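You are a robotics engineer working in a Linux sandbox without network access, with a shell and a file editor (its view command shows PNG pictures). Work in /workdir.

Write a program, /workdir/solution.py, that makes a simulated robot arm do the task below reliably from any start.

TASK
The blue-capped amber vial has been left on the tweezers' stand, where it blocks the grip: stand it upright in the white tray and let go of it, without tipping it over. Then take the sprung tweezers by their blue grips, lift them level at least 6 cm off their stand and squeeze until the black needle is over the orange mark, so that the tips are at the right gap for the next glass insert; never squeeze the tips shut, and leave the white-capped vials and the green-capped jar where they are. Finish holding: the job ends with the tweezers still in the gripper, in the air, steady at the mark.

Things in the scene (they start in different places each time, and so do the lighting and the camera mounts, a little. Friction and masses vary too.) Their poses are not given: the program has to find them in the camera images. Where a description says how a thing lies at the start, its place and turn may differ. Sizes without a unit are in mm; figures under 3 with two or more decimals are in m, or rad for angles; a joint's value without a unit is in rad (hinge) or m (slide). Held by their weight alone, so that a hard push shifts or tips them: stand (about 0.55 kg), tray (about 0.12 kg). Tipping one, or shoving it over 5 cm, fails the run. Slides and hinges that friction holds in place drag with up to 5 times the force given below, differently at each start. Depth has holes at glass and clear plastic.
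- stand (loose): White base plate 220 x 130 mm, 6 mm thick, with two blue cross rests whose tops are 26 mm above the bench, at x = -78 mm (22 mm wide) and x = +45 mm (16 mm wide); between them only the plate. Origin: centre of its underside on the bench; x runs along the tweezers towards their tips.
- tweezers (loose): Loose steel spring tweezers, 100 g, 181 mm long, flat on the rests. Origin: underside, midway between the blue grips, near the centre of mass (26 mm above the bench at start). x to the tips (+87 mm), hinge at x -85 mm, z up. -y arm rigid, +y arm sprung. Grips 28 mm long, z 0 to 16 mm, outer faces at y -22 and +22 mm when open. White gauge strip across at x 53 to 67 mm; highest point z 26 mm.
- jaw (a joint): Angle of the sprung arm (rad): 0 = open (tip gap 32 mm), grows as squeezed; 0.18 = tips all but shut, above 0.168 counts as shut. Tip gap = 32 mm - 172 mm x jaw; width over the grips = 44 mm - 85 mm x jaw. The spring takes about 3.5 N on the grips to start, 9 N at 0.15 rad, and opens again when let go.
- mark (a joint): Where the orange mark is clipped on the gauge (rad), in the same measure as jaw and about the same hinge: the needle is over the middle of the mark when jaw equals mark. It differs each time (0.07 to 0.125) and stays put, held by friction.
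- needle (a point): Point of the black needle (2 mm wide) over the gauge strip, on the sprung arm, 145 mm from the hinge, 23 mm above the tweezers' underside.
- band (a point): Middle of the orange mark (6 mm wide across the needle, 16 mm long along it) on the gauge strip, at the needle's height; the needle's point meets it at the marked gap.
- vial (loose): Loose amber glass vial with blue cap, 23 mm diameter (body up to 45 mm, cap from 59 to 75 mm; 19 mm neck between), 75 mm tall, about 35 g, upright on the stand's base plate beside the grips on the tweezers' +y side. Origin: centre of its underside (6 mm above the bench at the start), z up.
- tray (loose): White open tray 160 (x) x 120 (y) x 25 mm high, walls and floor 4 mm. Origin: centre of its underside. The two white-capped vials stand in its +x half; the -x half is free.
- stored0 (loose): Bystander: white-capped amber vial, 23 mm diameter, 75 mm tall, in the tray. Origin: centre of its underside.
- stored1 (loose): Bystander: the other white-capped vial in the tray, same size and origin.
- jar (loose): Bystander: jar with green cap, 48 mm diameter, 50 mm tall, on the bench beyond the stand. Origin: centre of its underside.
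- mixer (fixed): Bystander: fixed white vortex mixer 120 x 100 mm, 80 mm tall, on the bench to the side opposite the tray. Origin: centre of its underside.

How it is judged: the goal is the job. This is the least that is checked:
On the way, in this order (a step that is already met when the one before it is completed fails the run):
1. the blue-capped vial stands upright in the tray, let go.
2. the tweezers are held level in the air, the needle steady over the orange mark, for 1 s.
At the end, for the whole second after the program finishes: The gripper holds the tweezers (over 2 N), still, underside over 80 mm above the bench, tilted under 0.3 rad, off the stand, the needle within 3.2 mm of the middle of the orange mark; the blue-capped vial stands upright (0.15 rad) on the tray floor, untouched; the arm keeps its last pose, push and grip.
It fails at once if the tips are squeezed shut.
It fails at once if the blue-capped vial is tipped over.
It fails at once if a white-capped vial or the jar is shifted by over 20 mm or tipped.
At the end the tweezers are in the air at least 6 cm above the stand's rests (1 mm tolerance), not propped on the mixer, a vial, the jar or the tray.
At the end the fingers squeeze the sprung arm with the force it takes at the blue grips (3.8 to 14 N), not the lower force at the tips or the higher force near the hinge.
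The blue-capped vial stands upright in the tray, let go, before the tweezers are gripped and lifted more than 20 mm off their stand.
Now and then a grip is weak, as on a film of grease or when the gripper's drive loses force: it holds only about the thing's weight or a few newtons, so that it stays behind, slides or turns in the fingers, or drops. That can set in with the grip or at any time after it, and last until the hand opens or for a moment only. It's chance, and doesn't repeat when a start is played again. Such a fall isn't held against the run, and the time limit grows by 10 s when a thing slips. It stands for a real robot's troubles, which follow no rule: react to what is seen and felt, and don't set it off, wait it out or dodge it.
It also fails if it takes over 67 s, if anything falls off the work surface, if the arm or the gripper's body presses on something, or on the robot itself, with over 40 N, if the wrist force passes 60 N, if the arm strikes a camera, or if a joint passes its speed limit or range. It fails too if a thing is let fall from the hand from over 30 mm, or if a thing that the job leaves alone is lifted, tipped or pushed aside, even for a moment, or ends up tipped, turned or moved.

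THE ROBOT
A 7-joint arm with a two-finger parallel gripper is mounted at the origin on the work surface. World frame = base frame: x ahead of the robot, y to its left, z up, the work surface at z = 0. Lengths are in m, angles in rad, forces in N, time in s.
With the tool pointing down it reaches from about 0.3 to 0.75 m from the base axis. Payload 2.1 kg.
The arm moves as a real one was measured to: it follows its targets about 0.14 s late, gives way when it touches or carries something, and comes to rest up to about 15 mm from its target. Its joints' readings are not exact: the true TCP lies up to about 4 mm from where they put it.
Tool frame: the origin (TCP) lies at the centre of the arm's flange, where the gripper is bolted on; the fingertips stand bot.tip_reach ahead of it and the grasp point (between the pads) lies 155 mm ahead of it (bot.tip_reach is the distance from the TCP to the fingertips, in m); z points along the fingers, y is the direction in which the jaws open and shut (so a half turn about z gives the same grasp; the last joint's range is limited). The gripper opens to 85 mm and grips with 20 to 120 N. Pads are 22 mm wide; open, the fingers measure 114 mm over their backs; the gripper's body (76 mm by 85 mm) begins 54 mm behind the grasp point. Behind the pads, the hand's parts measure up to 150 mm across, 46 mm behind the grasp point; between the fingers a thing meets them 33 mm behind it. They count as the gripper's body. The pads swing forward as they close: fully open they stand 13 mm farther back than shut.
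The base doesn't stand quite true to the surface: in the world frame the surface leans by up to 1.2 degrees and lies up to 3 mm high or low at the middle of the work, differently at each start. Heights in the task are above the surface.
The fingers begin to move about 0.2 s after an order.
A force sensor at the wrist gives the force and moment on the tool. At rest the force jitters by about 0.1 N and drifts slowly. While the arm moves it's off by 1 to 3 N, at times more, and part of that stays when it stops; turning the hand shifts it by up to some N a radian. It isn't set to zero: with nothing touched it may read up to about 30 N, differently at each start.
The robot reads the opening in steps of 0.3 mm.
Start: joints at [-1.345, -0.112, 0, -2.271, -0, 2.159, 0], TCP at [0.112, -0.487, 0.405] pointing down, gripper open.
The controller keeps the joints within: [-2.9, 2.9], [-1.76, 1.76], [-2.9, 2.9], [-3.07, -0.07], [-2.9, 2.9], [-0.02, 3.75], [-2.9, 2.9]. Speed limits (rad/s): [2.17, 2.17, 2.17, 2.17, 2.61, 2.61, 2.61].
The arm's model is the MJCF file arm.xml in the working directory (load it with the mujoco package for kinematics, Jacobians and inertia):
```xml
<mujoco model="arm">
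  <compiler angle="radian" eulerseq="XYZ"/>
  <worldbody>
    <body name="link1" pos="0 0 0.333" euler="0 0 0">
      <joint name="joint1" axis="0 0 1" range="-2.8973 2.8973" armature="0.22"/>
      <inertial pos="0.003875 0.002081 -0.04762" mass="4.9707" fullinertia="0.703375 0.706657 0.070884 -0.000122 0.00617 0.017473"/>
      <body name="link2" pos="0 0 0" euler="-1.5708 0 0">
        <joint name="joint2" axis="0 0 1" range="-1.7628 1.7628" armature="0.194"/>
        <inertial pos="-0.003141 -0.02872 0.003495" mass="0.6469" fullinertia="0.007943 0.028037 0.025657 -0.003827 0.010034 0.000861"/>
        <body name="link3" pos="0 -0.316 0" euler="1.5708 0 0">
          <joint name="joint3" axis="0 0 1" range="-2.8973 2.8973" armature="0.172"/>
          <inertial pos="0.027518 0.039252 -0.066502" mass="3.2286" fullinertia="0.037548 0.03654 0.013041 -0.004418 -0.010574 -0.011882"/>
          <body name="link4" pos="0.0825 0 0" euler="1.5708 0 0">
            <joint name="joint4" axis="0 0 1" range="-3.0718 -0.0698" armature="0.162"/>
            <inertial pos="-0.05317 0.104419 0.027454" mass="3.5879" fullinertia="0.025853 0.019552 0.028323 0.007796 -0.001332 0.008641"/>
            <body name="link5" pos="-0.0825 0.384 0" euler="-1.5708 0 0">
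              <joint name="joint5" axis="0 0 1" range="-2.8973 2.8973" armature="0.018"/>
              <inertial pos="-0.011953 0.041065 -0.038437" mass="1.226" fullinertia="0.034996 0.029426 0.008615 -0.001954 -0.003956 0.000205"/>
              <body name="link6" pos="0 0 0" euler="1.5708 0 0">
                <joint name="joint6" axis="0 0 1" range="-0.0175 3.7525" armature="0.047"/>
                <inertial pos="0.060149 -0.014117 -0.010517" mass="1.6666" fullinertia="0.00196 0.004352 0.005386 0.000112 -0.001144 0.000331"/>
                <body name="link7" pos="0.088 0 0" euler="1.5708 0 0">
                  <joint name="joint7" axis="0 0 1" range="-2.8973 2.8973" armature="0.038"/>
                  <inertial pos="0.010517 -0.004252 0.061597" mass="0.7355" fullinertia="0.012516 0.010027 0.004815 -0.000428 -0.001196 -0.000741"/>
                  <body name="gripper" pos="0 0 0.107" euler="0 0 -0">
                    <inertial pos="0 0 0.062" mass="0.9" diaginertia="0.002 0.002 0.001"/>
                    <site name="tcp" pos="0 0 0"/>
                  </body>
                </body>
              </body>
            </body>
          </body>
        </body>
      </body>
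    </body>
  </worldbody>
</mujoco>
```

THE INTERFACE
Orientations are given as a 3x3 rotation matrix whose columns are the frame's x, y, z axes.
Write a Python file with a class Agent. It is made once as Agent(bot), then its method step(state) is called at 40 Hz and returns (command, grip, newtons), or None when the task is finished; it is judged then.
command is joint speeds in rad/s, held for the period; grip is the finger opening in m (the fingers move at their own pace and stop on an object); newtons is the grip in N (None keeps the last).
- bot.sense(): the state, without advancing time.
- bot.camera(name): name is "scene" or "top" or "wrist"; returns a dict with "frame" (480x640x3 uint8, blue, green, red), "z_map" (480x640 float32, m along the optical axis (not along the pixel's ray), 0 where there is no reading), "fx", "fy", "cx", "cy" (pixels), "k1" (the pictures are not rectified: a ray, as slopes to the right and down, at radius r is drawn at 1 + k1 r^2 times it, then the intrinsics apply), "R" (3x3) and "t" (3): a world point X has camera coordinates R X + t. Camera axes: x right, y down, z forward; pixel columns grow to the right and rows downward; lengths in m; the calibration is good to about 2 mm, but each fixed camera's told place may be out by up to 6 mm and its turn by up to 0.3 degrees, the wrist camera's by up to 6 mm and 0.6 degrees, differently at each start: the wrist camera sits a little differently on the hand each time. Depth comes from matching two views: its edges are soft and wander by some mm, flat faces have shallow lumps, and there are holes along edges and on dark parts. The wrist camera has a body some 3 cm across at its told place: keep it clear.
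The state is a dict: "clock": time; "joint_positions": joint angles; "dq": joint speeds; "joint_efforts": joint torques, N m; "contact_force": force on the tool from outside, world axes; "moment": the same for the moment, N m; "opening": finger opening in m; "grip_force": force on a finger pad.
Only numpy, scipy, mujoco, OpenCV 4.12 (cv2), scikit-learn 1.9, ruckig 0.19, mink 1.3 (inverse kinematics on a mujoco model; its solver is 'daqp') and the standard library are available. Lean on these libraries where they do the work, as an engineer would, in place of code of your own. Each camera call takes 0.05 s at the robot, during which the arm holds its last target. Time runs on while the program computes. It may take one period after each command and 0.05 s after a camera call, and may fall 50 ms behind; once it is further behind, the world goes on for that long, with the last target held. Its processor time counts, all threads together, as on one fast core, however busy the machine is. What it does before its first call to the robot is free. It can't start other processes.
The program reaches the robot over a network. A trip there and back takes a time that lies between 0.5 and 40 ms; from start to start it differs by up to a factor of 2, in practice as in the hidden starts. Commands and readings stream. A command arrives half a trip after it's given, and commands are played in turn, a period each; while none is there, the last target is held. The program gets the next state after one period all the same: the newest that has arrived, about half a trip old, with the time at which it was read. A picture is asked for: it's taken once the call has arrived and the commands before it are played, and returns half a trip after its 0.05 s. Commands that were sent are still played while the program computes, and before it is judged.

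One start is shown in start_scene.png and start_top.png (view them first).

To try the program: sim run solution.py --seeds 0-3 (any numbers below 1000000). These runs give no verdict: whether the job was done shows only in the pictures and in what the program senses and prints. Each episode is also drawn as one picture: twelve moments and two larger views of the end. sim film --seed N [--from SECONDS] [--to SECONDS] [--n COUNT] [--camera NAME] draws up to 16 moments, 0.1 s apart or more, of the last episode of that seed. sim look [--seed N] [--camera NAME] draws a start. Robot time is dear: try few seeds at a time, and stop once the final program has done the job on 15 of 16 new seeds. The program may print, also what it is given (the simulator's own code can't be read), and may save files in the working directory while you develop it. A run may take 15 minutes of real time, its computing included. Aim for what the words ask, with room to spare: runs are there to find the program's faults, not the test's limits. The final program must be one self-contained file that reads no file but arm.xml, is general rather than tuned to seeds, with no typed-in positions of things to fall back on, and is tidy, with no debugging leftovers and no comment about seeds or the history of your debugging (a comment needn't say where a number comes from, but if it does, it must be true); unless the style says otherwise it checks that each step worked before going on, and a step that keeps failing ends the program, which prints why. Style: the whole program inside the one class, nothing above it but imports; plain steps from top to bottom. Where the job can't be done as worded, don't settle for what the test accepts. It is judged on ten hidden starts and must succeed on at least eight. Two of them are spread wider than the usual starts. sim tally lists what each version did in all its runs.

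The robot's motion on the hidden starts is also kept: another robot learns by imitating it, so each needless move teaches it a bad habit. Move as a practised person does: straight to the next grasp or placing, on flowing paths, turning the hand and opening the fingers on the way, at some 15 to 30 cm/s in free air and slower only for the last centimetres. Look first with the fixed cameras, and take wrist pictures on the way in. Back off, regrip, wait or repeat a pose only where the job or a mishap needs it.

View /workdir/start_scene.png

View /workdir/start_top.png

```bash
cd /workdir; ls -la; sim --help; nproc; python -V; sim run --help; sim look --help; sim film --help
```

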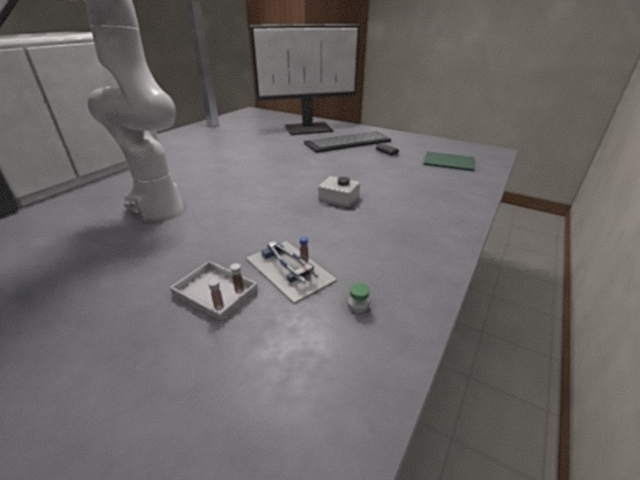

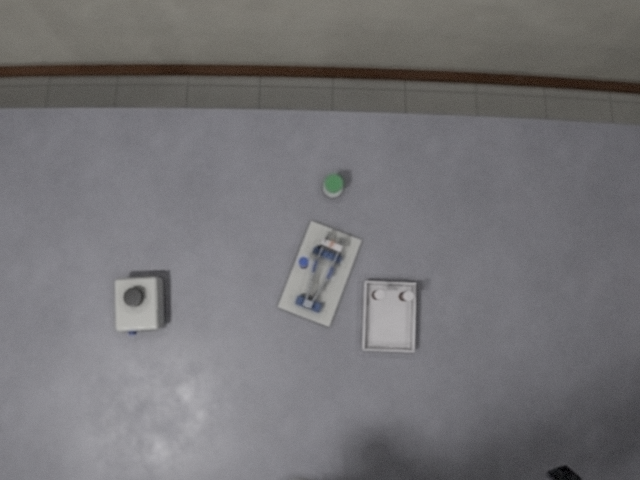

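```text
total 744
drwxr-xr-x  3 agent agent   4096 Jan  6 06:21 .
drwxr-xr-x 23 root  root    4096 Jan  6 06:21 ..
-rw-r--r--  1 agent agent   2524 Jan  1  1970 arm.xml
drwxr-xr-x  2 agent agent   4096 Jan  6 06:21 pics
-rw-r--r--  1 agent agent 386137 Jan  1  1970 start_scene.png
-rw-r--r--  1 agent agent 352555 Jan  1  1970 start_top.png
usage: sim [-h] {run,look,film,tally} ...

positional arguments:
  {run,look,film,tally}

options:
  -h, --help            show this help message and exit
4
Python 3.13.15
usage: sim run [-h] [--seeds SEEDS] [--film] program

positional arguments:
  program

options:
  -h, --help     show this help message and exit
  --seeds SEEDS
  --film
usage: sim look [-h] [--seed SEED] [--camera CAMERA]

options:
  -h, --help       show this help message and exit
  --seed SEED
  --camera CAMERA
usage: sim film [-h] [--seed SEED] [--from START] [--to STOP] [--n N]
                [--camera CAMERA]

options:
  -h, --help       show this help message and exit
  --seed SEED
  --from START
  --to STOP
  --n N
  --camera CAMERA
```

```bash
cd /workdir; mkdir -p d; cat > cap.py <<'E'
import numpy as np, pickle, time, os
class Agent:
    def __init__(s, bot):
        s.bot=bot
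        print([a for a in dir(bot) if not a.startswith('_')], bot.tip_reach)
        st=bot.sense(); print(st)
        d={n:bot.camera(n) for n in ('top','scene','wrist')}
        d['st']=st
        k=len([f for f in os.listdir('d') if f.startswith('cap')])
        pickle.dump(d,open(f'd/cap{k}_{os.getpid()}.pk','wb'))
        for n in ('top','scene','wrist'):
            print(n,{k:v for k,v in d[n].items() if k not in('frame','z_map')})
    def step(s,st):
        return None
E
sim run cap.py --seeds 0-1; ls d pics; sim look --seed 0 --camera wrist
```

```text
seed 0: ran (1.46 s)
  peaks (forces smoothed over 0.04 s; joint_speed as a share of its limit): {'wrist_N': 0.06, 'joint_speed': 0.0}
  printed:
    ['IKError', 'camera', 'sense', 'tip_reach'] 0.1734
    {'clock': 0.0, 'joint_positions': array([-1.34500411e+00, -1.12224435e-01,  2.41576580e-05, -2.27104502e+00,
           -1.14338508e-07,  2.15908029e+00,  7.54224440e-06]), 'dq': array([-2.47058846e-03, -1.45612041e-03, -1.73389158e-03,  1.76064241e-05,
            1.29164196e-03,  4.01090194e-03,  5.55968392e-04]), 'joint_efforts': array([-6.45632130e-02, -2.59337154e+01, -1.78501331e-01,  2.25338839e+01,
            5.81392990e-01,  2.48282988e+00, -2.23939200e-02]), 'contact_force': array([  9.2751597 ,  17.93485705, -30.04777398]), 'moment': array([ 0.62227965, -0.03246162,  0.17060402]), 'grip_force': 0.0, 'opening': 0.08526}
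    top {'fx': 498.12633533853443, 'fy': 498.12633533853443, 'cx': 311.8924329018749, 'cy': 240.76636478915307, 'k1': -0.10120642624384364, 'R': array([[-0.00731268, -0.99993025, -0.0092749 ],
           [-0.98672203,  0.00872043, -0.16218382],
           [ 0.16225339,  0.00796575, -0.98671697]]), 't': array([-0.02623628,  0.62809392,  1.10234568])}
    scene {'fx': 343.42580614410815, 'fy': 343.42580614410815, 'cx': 321.0647717681985, 'cy': 248.26499115062975, 'k1': -0.01689974085477696, 'R': array([[ 0.85231521,  0.52299278,  0.0061098 ],
           [ 0.32      , -0.512189  , -0.79703352],
           [-0.4137134 ,  0.68127893, -0.60390416]]), 't': array([-0.51470131, -0.16027558,  1.14705536])}
    wrist {'fx': 330.5755102260197, 'fy': 330.5755102260197, 'cx': 314.06549178088676, 'cy': 236.3220185239914, 'k1': 0.0010331132052337586, 'R': array([[ 0.97453279,  0.22424271,  0.00102743],
           [ 0.21489081, -0.93518042,  0.28153069],
           [ 0.06409204, -0.2741401 , -0.95955167]]), 't': array([-0.0043357 , -0.51620051,  0.23846154])}
seed 1: ran (1.46 s)
  peaks (forces smoothed over 0.04 s; joint_speed as a share of its limit): {'wrist_N': 0.05, 'joint_speed': 0.0}
  printed:
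    ['IKError', 'camera', 'sense', 'tip_reach'] 0.1734
    {'clock': 0.0, 'joint_positions': array([-1.34499921e+00, -1.12222011e-01,  1.04414608e-06, -2.27104852e+00,
            1.22634787e-06,  2.15909621e+00, -2.02108107e-06]), 'dq': array([-0.0021427 ,  0.00013308,  0.00232354,  0.00178515,  0.0011325 ,
            0.00199068,  0.00115675]), 'joint_efforts': array([ 4.37866474e-01, -2.61371870e+01,  3.69447651e-01,  2.24655598e+01,
            5.86688065e-01,  2.46702891e+00, -2.43832472e-02]), 'contact_force': array([  2.70063492, -17.02081998,  -7.74614726]), 'moment': array([ 0.04460619, -0.03138026,  0.06635665]), 'grip_force': 0.0, 'opening': 0.08526}
    top {'fx': 498.12633533853443, 'fy': 498.12633533853443, 'cx': 311.8924329018749, 'cy': 240.76636478915307, 'k1': -0.10120642624384364, 'R': array([[-0.02027582, -0.99979322, -0.00155314],
           [-0.98789741,  0.02027346, -0.15377804],
           [ 0.15377773, -0.00158363, -0.9881042 ]]), 't': array([-0.00482651,  0.62320317,  1.12902676])}
    scene {'fx': 343.42580614410815, 'fy': 343.42580614410815, 'cx': 321.0647717681985, 'cy': 248.26499115062975, 'k1': -0.01689974085477696, 'R': array([[ 0.85923107,  0.51151045, -0.00888939],
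           [ 0.2823174 , -0.48858199, -0.82558132],
           [-0.42663667,  0.7068555 , -0.56421313]]), 't': array([-0.52160424, -0.13684267,  1.14740057])}
    wrist {'fx': 330.5755102260197, 'fy': 330.5755102260197, 'cx': 314.06549178088676, 'cy': 236.3220185239914, 'k1': 0.0010331132052337586, 'R': array([[ 0.97453648,  0.22422664,  0.0010292 ],
           [ 0.2148745 , -0.93518236,  0.28153669],
           [ 0.06409051, -0.27414663, -0.95954991]]), 't': array([-0.00433669, -0.51620196,  0.23845515])}
2 run
d:
cap0_908.pk
cap1_909.pk

pics:
picture: /workdir/pics/look_1.png
```

View /workdir/pics/look_1.png

```bash
cd /workdir; cat > v.py <<'E'
import pickle,cv2,numpy as np,glob,mujoco
np.set_printoptions(precision=4,suppress=True)
m=mujoco.MjModel.from_xml_path('arm.xml');D=mujoco.MjData(m)
for f in sorted(glob.glob('d/cap*')):
    d=pickle.load(open(f,'rb'))
    D.qpos[:]=d['st']['joint_positions'];mujoco.mj_kinematics(m,D)
    p=D.site_xpos[0];R=D.site_xmat[0].reshape(3,3)
    w=d['wrist'];c=-w['R'].T@w['t']
    print(p,R);print('cam in tool',R.T@(c-p));print(R.T@w['R'].T)
    for n in('top','scene'):print(n,-d[n]['R'].T@d[n]['t'])
d=pickle.load(open(sorted(glob.glob('d/cap*'))[0],'rb'))
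a=d['top'];z=a['z_map']
im=cv2.resize(a['frame'][160:380,240:460],None,fx=4,fy=4,interpolation=cv2.INTER_CUBIC)
zz=z[160:380,240:460];zz=cv2.applyColorMap(np.clip((zz-np.median(zz)+.09)/.12*255,0,255).astype('u1'),cv2.COLORMAP_JET)
cv2.imwrite('o.png',np.hstack([im,cv2.resize(zz,None,fx=4,fy=4,interpolation=0)]))
E
python v.py
```

View /workdir/o.png

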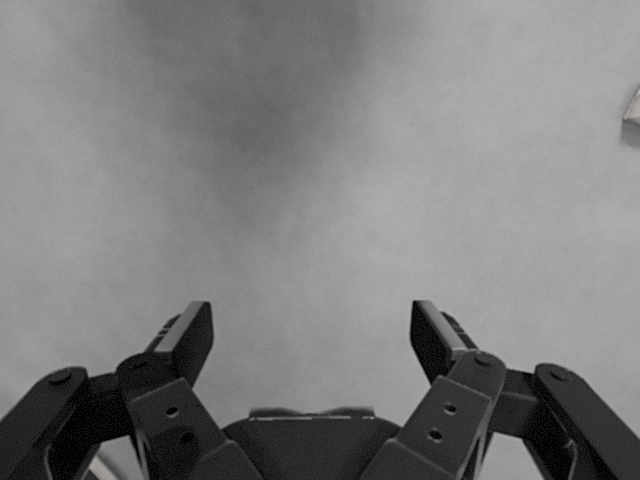

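```text
[ 0.1119 -0.4872  0.4049] [[ 0.2239 -0.9746  0.0001]
 [-0.9746 -0.2239 -0.0003]
 [ 0.0003 -0.     -1.    ]]
cam in tool [-0.0717 -0.0041  0.0307]
[[-0.0004  0.9596  0.2813]
 [-1.     -0.0001 -0.0011]
 [-0.001  -0.2813  0.9596]]
top [ 0.4407 -0.0405  1.1893]
scene [ 0.9645 -0.5944  0.5681]
[ 0.1119 -0.4872  0.4049] [[ 0.2239 -0.9746  0.0001]
 [-0.9746 -0.2239 -0.0003]
 [ 0.0003 -0.     -1.    ]]
cam in tool [-0.0717 -0.0041  0.0307]
[[-0.0003  0.9596  0.2813]
 [-1.     -0.     -0.0011]
 [-0.001  -0.2813  0.9596]]
top [ 0.4419 -0.0157  1.2114]
scene [ 0.9763 -0.6111  0.5298]
```

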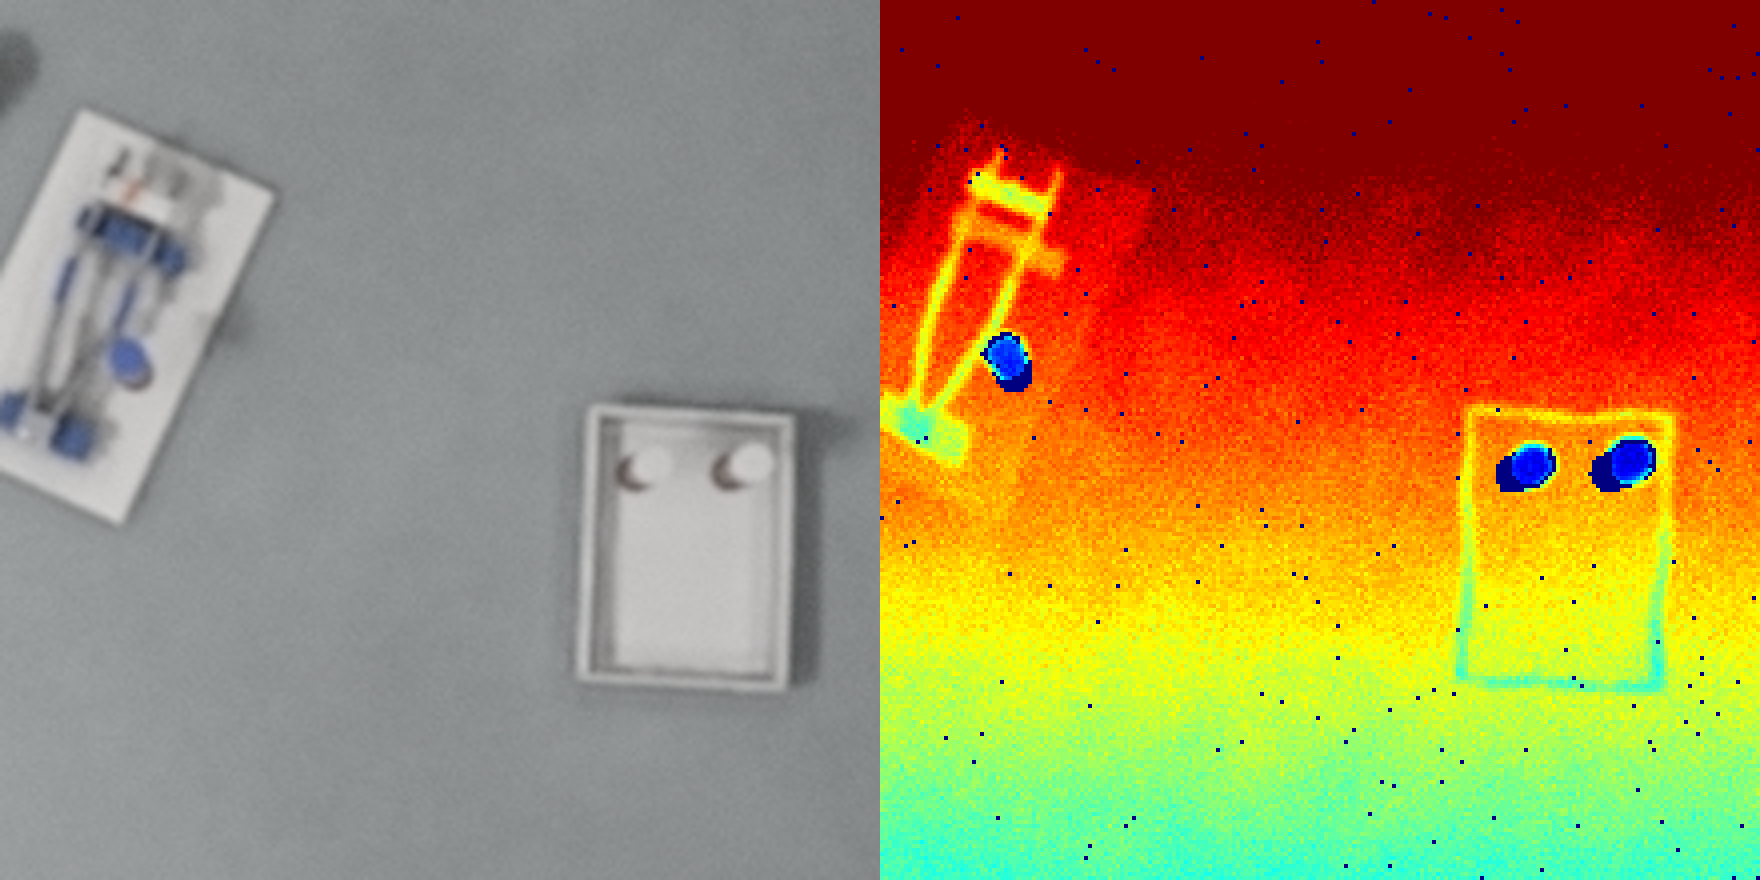

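```bash
cd /workdir; for i in $(seq 0 19); do sim look --seed $i --camera top; done | tail -2; python - <<'E'
import cv2,numpy as np
ims=[cv2.imread(f'pics/look_{i}.png') for i in range(2,22)]
print(ims[0].shape)
ims=[i[110:430,100:540] for i in ims]
cv2.imwrite('o.png',np.vstack([np.hstack(ims[r*4:r*4+4]) for r in range(5)]))
E
```

View /workdir/o.png

```text
picture: /workdir/pics/look_20.png
picture: /workdir/pics/look_21.png
(480, 640, 3)
```

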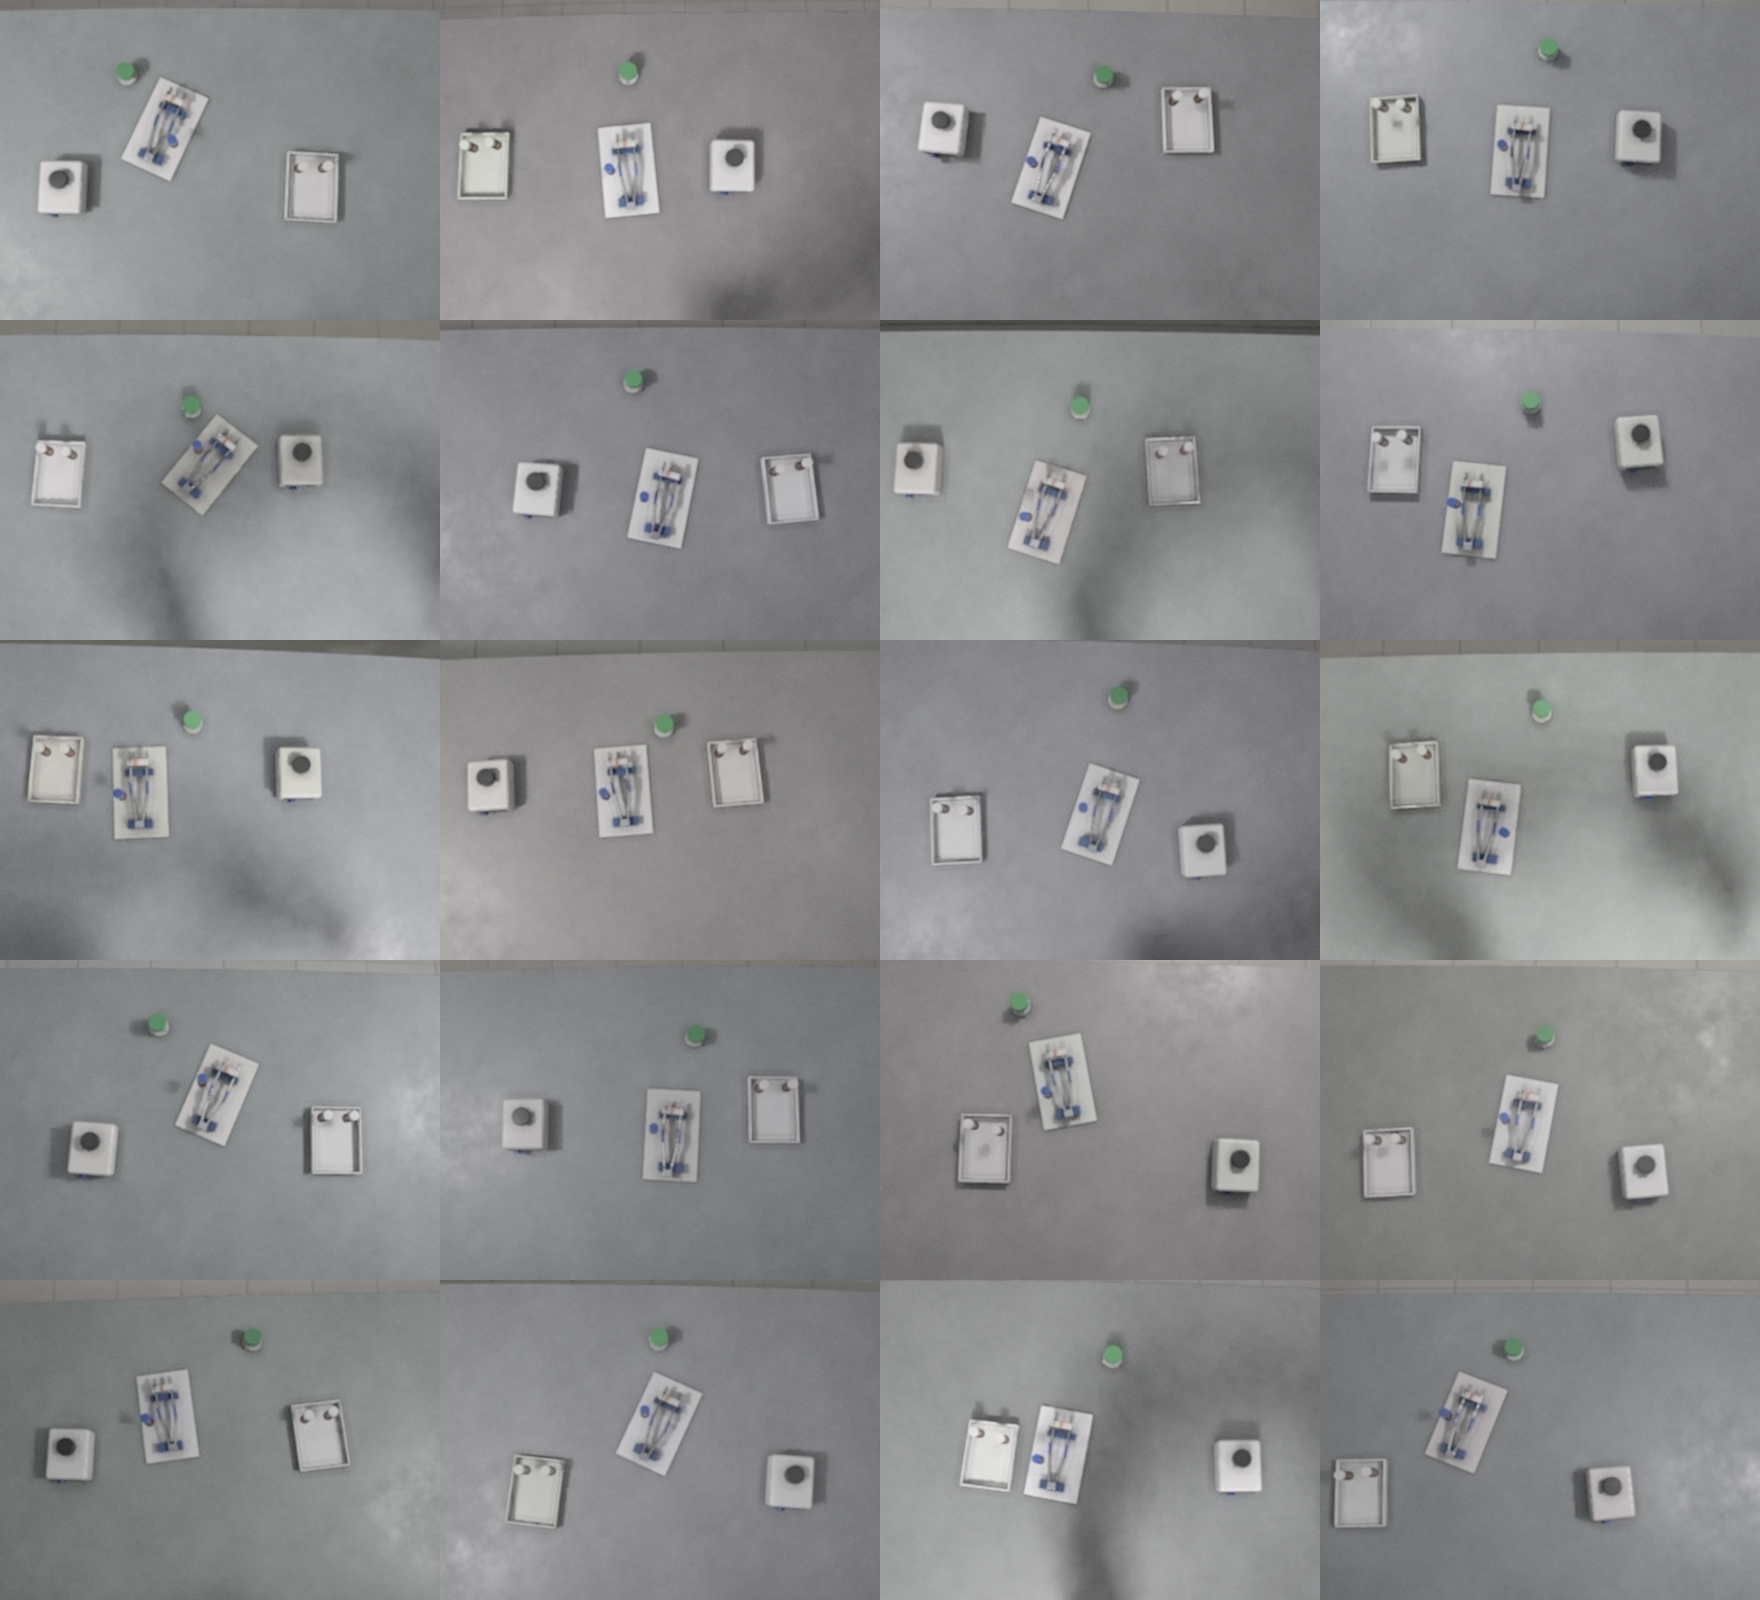

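```bash
cd /workdir; cat > k.py <<'E'
import numpy as np,mujoco,mink,time
from scipy.spatial.transform import Rotation as Ro
np.set_printoptions(precision=2,suppress=True)
m=mujoco.MjModel.from_xml_path('arm.xml')
m.jnt_range[6]=[-2.75,2.75]
c=mink.Configuration(m)
t=mink.FrameTask('tcp','site',1,0.5,lm_damping=1e-3);p=mink.PostureTask(m,cost=[0,0,.02,0,.01,0,0]);p.set_target(np.zeros(7))
lim=[mink.ConfigurationLimit(m)]
for x,y,yaw in[(.5,0,-np.pi),(.5,0,np.pi),(.42,0,np.pi),(.65,0,np.pi),(.5,.1,np.pi-.4),(.5,.35,np.pi)]:
    c.update(np.array([-1.345,-.112,0,-2.271,0,2.159,0]))
    a=np.array([.112,-.487,.405,-1.345]);b=np.array([x,y,.19,yaw]);t0=time.time();vm=0
    for s in np.r_[np.linspace(0,1,120),np.ones(20)]:
        v=a+(b-a)*s
        R=Ro.from_euler('z',v[3]).as_matrix()@np.diag([1,-1,-1])
        t.set_target(mink.SE3.from_rotation_and_translation(mink.SO3.from_matrix(R),v[:3]))
        dq=mink.solve_ik(c,[t,p],.025,'daqp',1e-6,limits=lim);c.integrate_inplace(dq,.025);vm=np.maximum(vm,abs(dq))
    print(x,y,yaw,c.q,t.compute_error(c)*1000,vm,(time.time()-t0)/140)
import pickle,glob,cv2
o=[]
for f in sorted(glob.glob('d/cap*')):
    w=pickle.load(open(f,'rb'))['wrist']
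    z=cv2.applyColorMap(np.clip(w['z_map']/.25*255,0,255).astype('u1'),cv2.COLORMAP_JET)
    o.append(np.hstack([w['frame'][240:],z[240:]]))
cv2.imwrite('o.png',cv2.resize(np.vstack(o),None,fx=1.5,fy=1.5))
E
python k.py
```

View /workdir/o.png

```text
0.5 0 -3.141592653589793 [ 0.73  0.41 -0.67 -2.37  0.55  2.63  2.75] [ 0.27  0.98 -1.68  2.56  1.41  1.96] [4.14 0.87 3.59 0.59 1.38 0.39 1.14] 0.00046597208295549663
0.5 0 3.141592653589793 [-0.73  0.41  0.67 -2.37 -0.55  2.63 -2.75] [ 0.27 -0.98 -1.68 -2.56  1.41 -1.96] [3.12 1.   3.32 0.62 1.73 0.48 1.18] 0.0004203745297023228
0.42 0 3.141592653589793 [-0.9   0.26  0.8  -2.63 -0.54  2.77 -2.75] [ 1.03 -1.29 -4.17 -3.85  2.51 -2.16] [7.6  1.03 7.53 0.54 1.96 0.4  1.23] 0.00043389456612723216
0.65 0 3.141592653589793 [-0.6   0.78  0.67 -1.78 -0.64  2.33 -2.75] [-0.31 -0.92 -0.63 -1.78  0.94 -2.39] [1.92 1.59 2.25 1.03 2.43 1.1  1.2 ] 0.0004691226141793387
0.5 0.1 2.741592653589793 [ 0.2   0.33 -0.   -2.36 -0.    2.69 -2.54] [ 0. -0.  0.  0. -0. -0.] [0.65 0.52 0.   0.63 0.   0.26 1.04] 0.0004717281886509487
0.5 0.35 3.141592653589793 [ 0.61  0.54 -0.   -1.99 -0.    2.52 -2.53] [ 0. -0.  0.  0. -0. -0.] [1.01 0.75 0.   1.1  0.   0.37 1.25] 0.000421161311013358
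```

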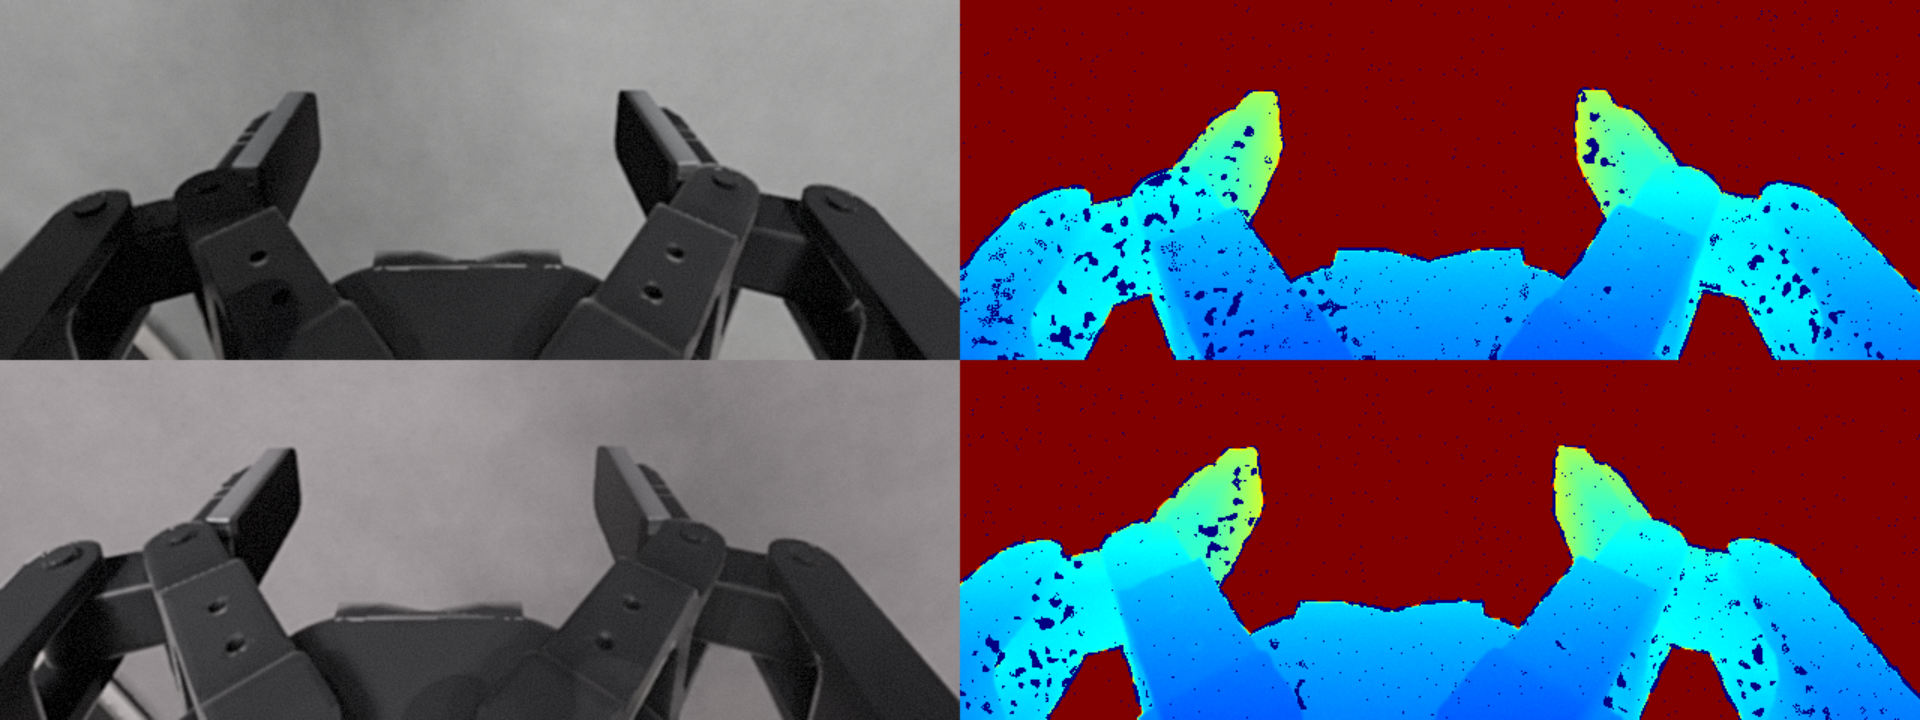

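```bash
cd /workdir; cat > ex.py <<'E'
import numpy as np, pickle, os, cv2, mujoco, mink
from scipy.spatial.transform import Rotation as Ro
class Agent:
    def __init__(s, bot):
        s.bot=bot; s.m=mujoco.MjModel.from_xml_path('arm.xml'); s.c=mink.Configuration(s.m)
        s.t=mink.FrameTask('tcp','site',1,0.5);s.p=mink.PostureTask(s.m,cost=[0,0,.1,0,0,0,0]);s.p.set_target(np.zeros(7))
        s.log=[];s.pics=[];s.g=s.run();s.grip=.085
    def step(s,st):
        s.st=st
        return next(s.g,None)
    def pic(s,n,tag):
        c=s.bot.camera(n);c['tag']=tag;c['st']=s.bot.sense();c['n']=len(s.log);s.pics.append(c);return c
    def tick(s):
        v=s.pose;R=Ro.from_euler('z',v[3]).as_matrix()@np.diag([1,-1,-1])
        s.t.set_target(mink.SE3.from_rotation_and_translation(mink.SO3.from_matrix(R),v[:3]-R[:,2]*.155))
        dq=mink.solve_ik(s.c,[s.t,s.p],.025,'daqp',1e-6);dq=np.clip(dq,-1.8,1.8);s.c.integrate_inplace(dq,.025)
        s.log.append((s.st,s.c.q.copy(),v.copy(),s.grip))
        yield dq,s.grip,20
    def mv(s,b,T,pics=()):
        a=s.pose.copy();n=int(T*40)
        for i in range(1,n+1):
            u=i/n;s.pose=a+(np.array(b)-a)*u**3*(10-15*u+6*u*u);yield from s.tick()
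            if i in [int(p*n) for p in pics]: s.pic('wrist','mov')
    def wait(s,T):
        for i in range(int(T*40)): yield from s.tick()
    def run(s):
        c=s.pic('top','top');s.pic('scene','scene');s.pic('wrist','start')
        u,v=np.meshgrid(np.arange(640),np.arange(480));d=np.dstack([(u-c['cx'])/c['fx'],(v-c['cy'])/c['fy']]);r=d
        for i in range(4): r=d/(1+c['k1']*(r*r).sum(2,keepdims=True))
        P=(np.dstack([r,np.ones((480,640))])*c['z_map'][...,None]-c['t'])@c['R']
        f=c['frame'].astype(float);b=(f[...,0]>1.3*f[...,2]+5)&(P[...,2]>.005)&(P[...,2]<.05)&(abs(P[...,1])<.2)&(P[...,0]>.25)&(P[...,0]<.8)
        Q=P[b][:,:2];m=Q.mean(0);e=np.linalg.eigh(np.cov(Q.T))[1][:,1];e*=np.sign(e[0]);yaw=np.arctan2(e[1],e[0]);m=m+.012*e;print(m,yaw)
        s.c.update(s.st['joint_positions']);T=s.c.get_transform_frame_to_world('tcp','site');R=T.rotation().as_matrix()
        s.pose=np.r_[T.translation()+R[:,2]*.155,np.arctan2(R[1,0],R[0,0])]
        yield from s.mv([*m,.17,yaw],3.2,(.6,.7,.8,.9));yield from s.wait(.8);s.pic('wrist','h17')
        yield from s.mv([*m,.12,yaw],.8,(.5,));yield from s.wait(.8);s.pic('wrist','h12')
        for g in(.06,.045,.036,.023):
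            s.grip=g;yield from s.wait(.6);s.pic('wrist',f'g{g}')
        for d in ([.003,0,0,0],[0,.003,0,0],[0,0,.003,0]):
            yield from s.mv(s.pose+d,.2);yield from s.wait(.5)
        k=len([f for f in os.listdir('d') if f.startswith('ex')])
        pickle.dump((s.log,s.pics),open(f'd/ex{k}_{os.getpid()}.pk','wb'))
E
sim run ex.py --seeds 2-3; ls d; python - <<'E'
import pickle,glob,cv2,numpy as np
o=[]
for f in sorted(glob.glob('d/ex*')):
    log,p=pickle.load(open(f,'rb'));print([c['tag'] for c in p])
    o.append(np.hstack([p[i]['frame'] for i in(4,7,9)]))
o.append(np.hstack([cv2.applyColorMap(np.clip((p[i]['z_map']-np.median(p[i]['z_map'])+.1)/.15*255,0,255).astype('u1'),2) for i in(4,7,9)]))
cv2.imwrite('o.png',np.vstack(o))
E
```

View /workdir/o.png

```text
seed 2: ran (12.26 s)
  peaks (forces smoothed over 0.04 s; joint_speed as a share of its limit): {'wrist_N': 2.07, 'joint_speed': 0.48}
  printed:
    [0.53403262 0.06192369] -0.20041696220556315
seed 3: ran (12.15 s)
  peaks (forces smoothed over 0.04 s; joint_speed as a share of its limit): {'wrist_N': 2.02, 'joint_speed': 0.45}
  printed:
    [0.50820139 0.02745982] 0.25115440043909487
seed 2 drawn, picture: /workdir/pics/film_4_2.png
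seed 3 drawn, picture: /workdir/pics/film_4_3.png
2 run
cap0_908.pk
cap1_909.pk
ex0_2230.pk
ex1_2229.pk
['top', 'scene', 'start', 'mov', 'mov', 'mov', 'mov', 'h17', 'mov', 'h12', 'g0.06', 'g0.045', 'g0.036', 'g0.023']
['top', 'scene', 'start', 'mov', 'mov', 'mov', 'mov', 'h17', 'mov', 'h12', 'g0.06', 'g0.045', 'g0.036', 'g0.023']
```

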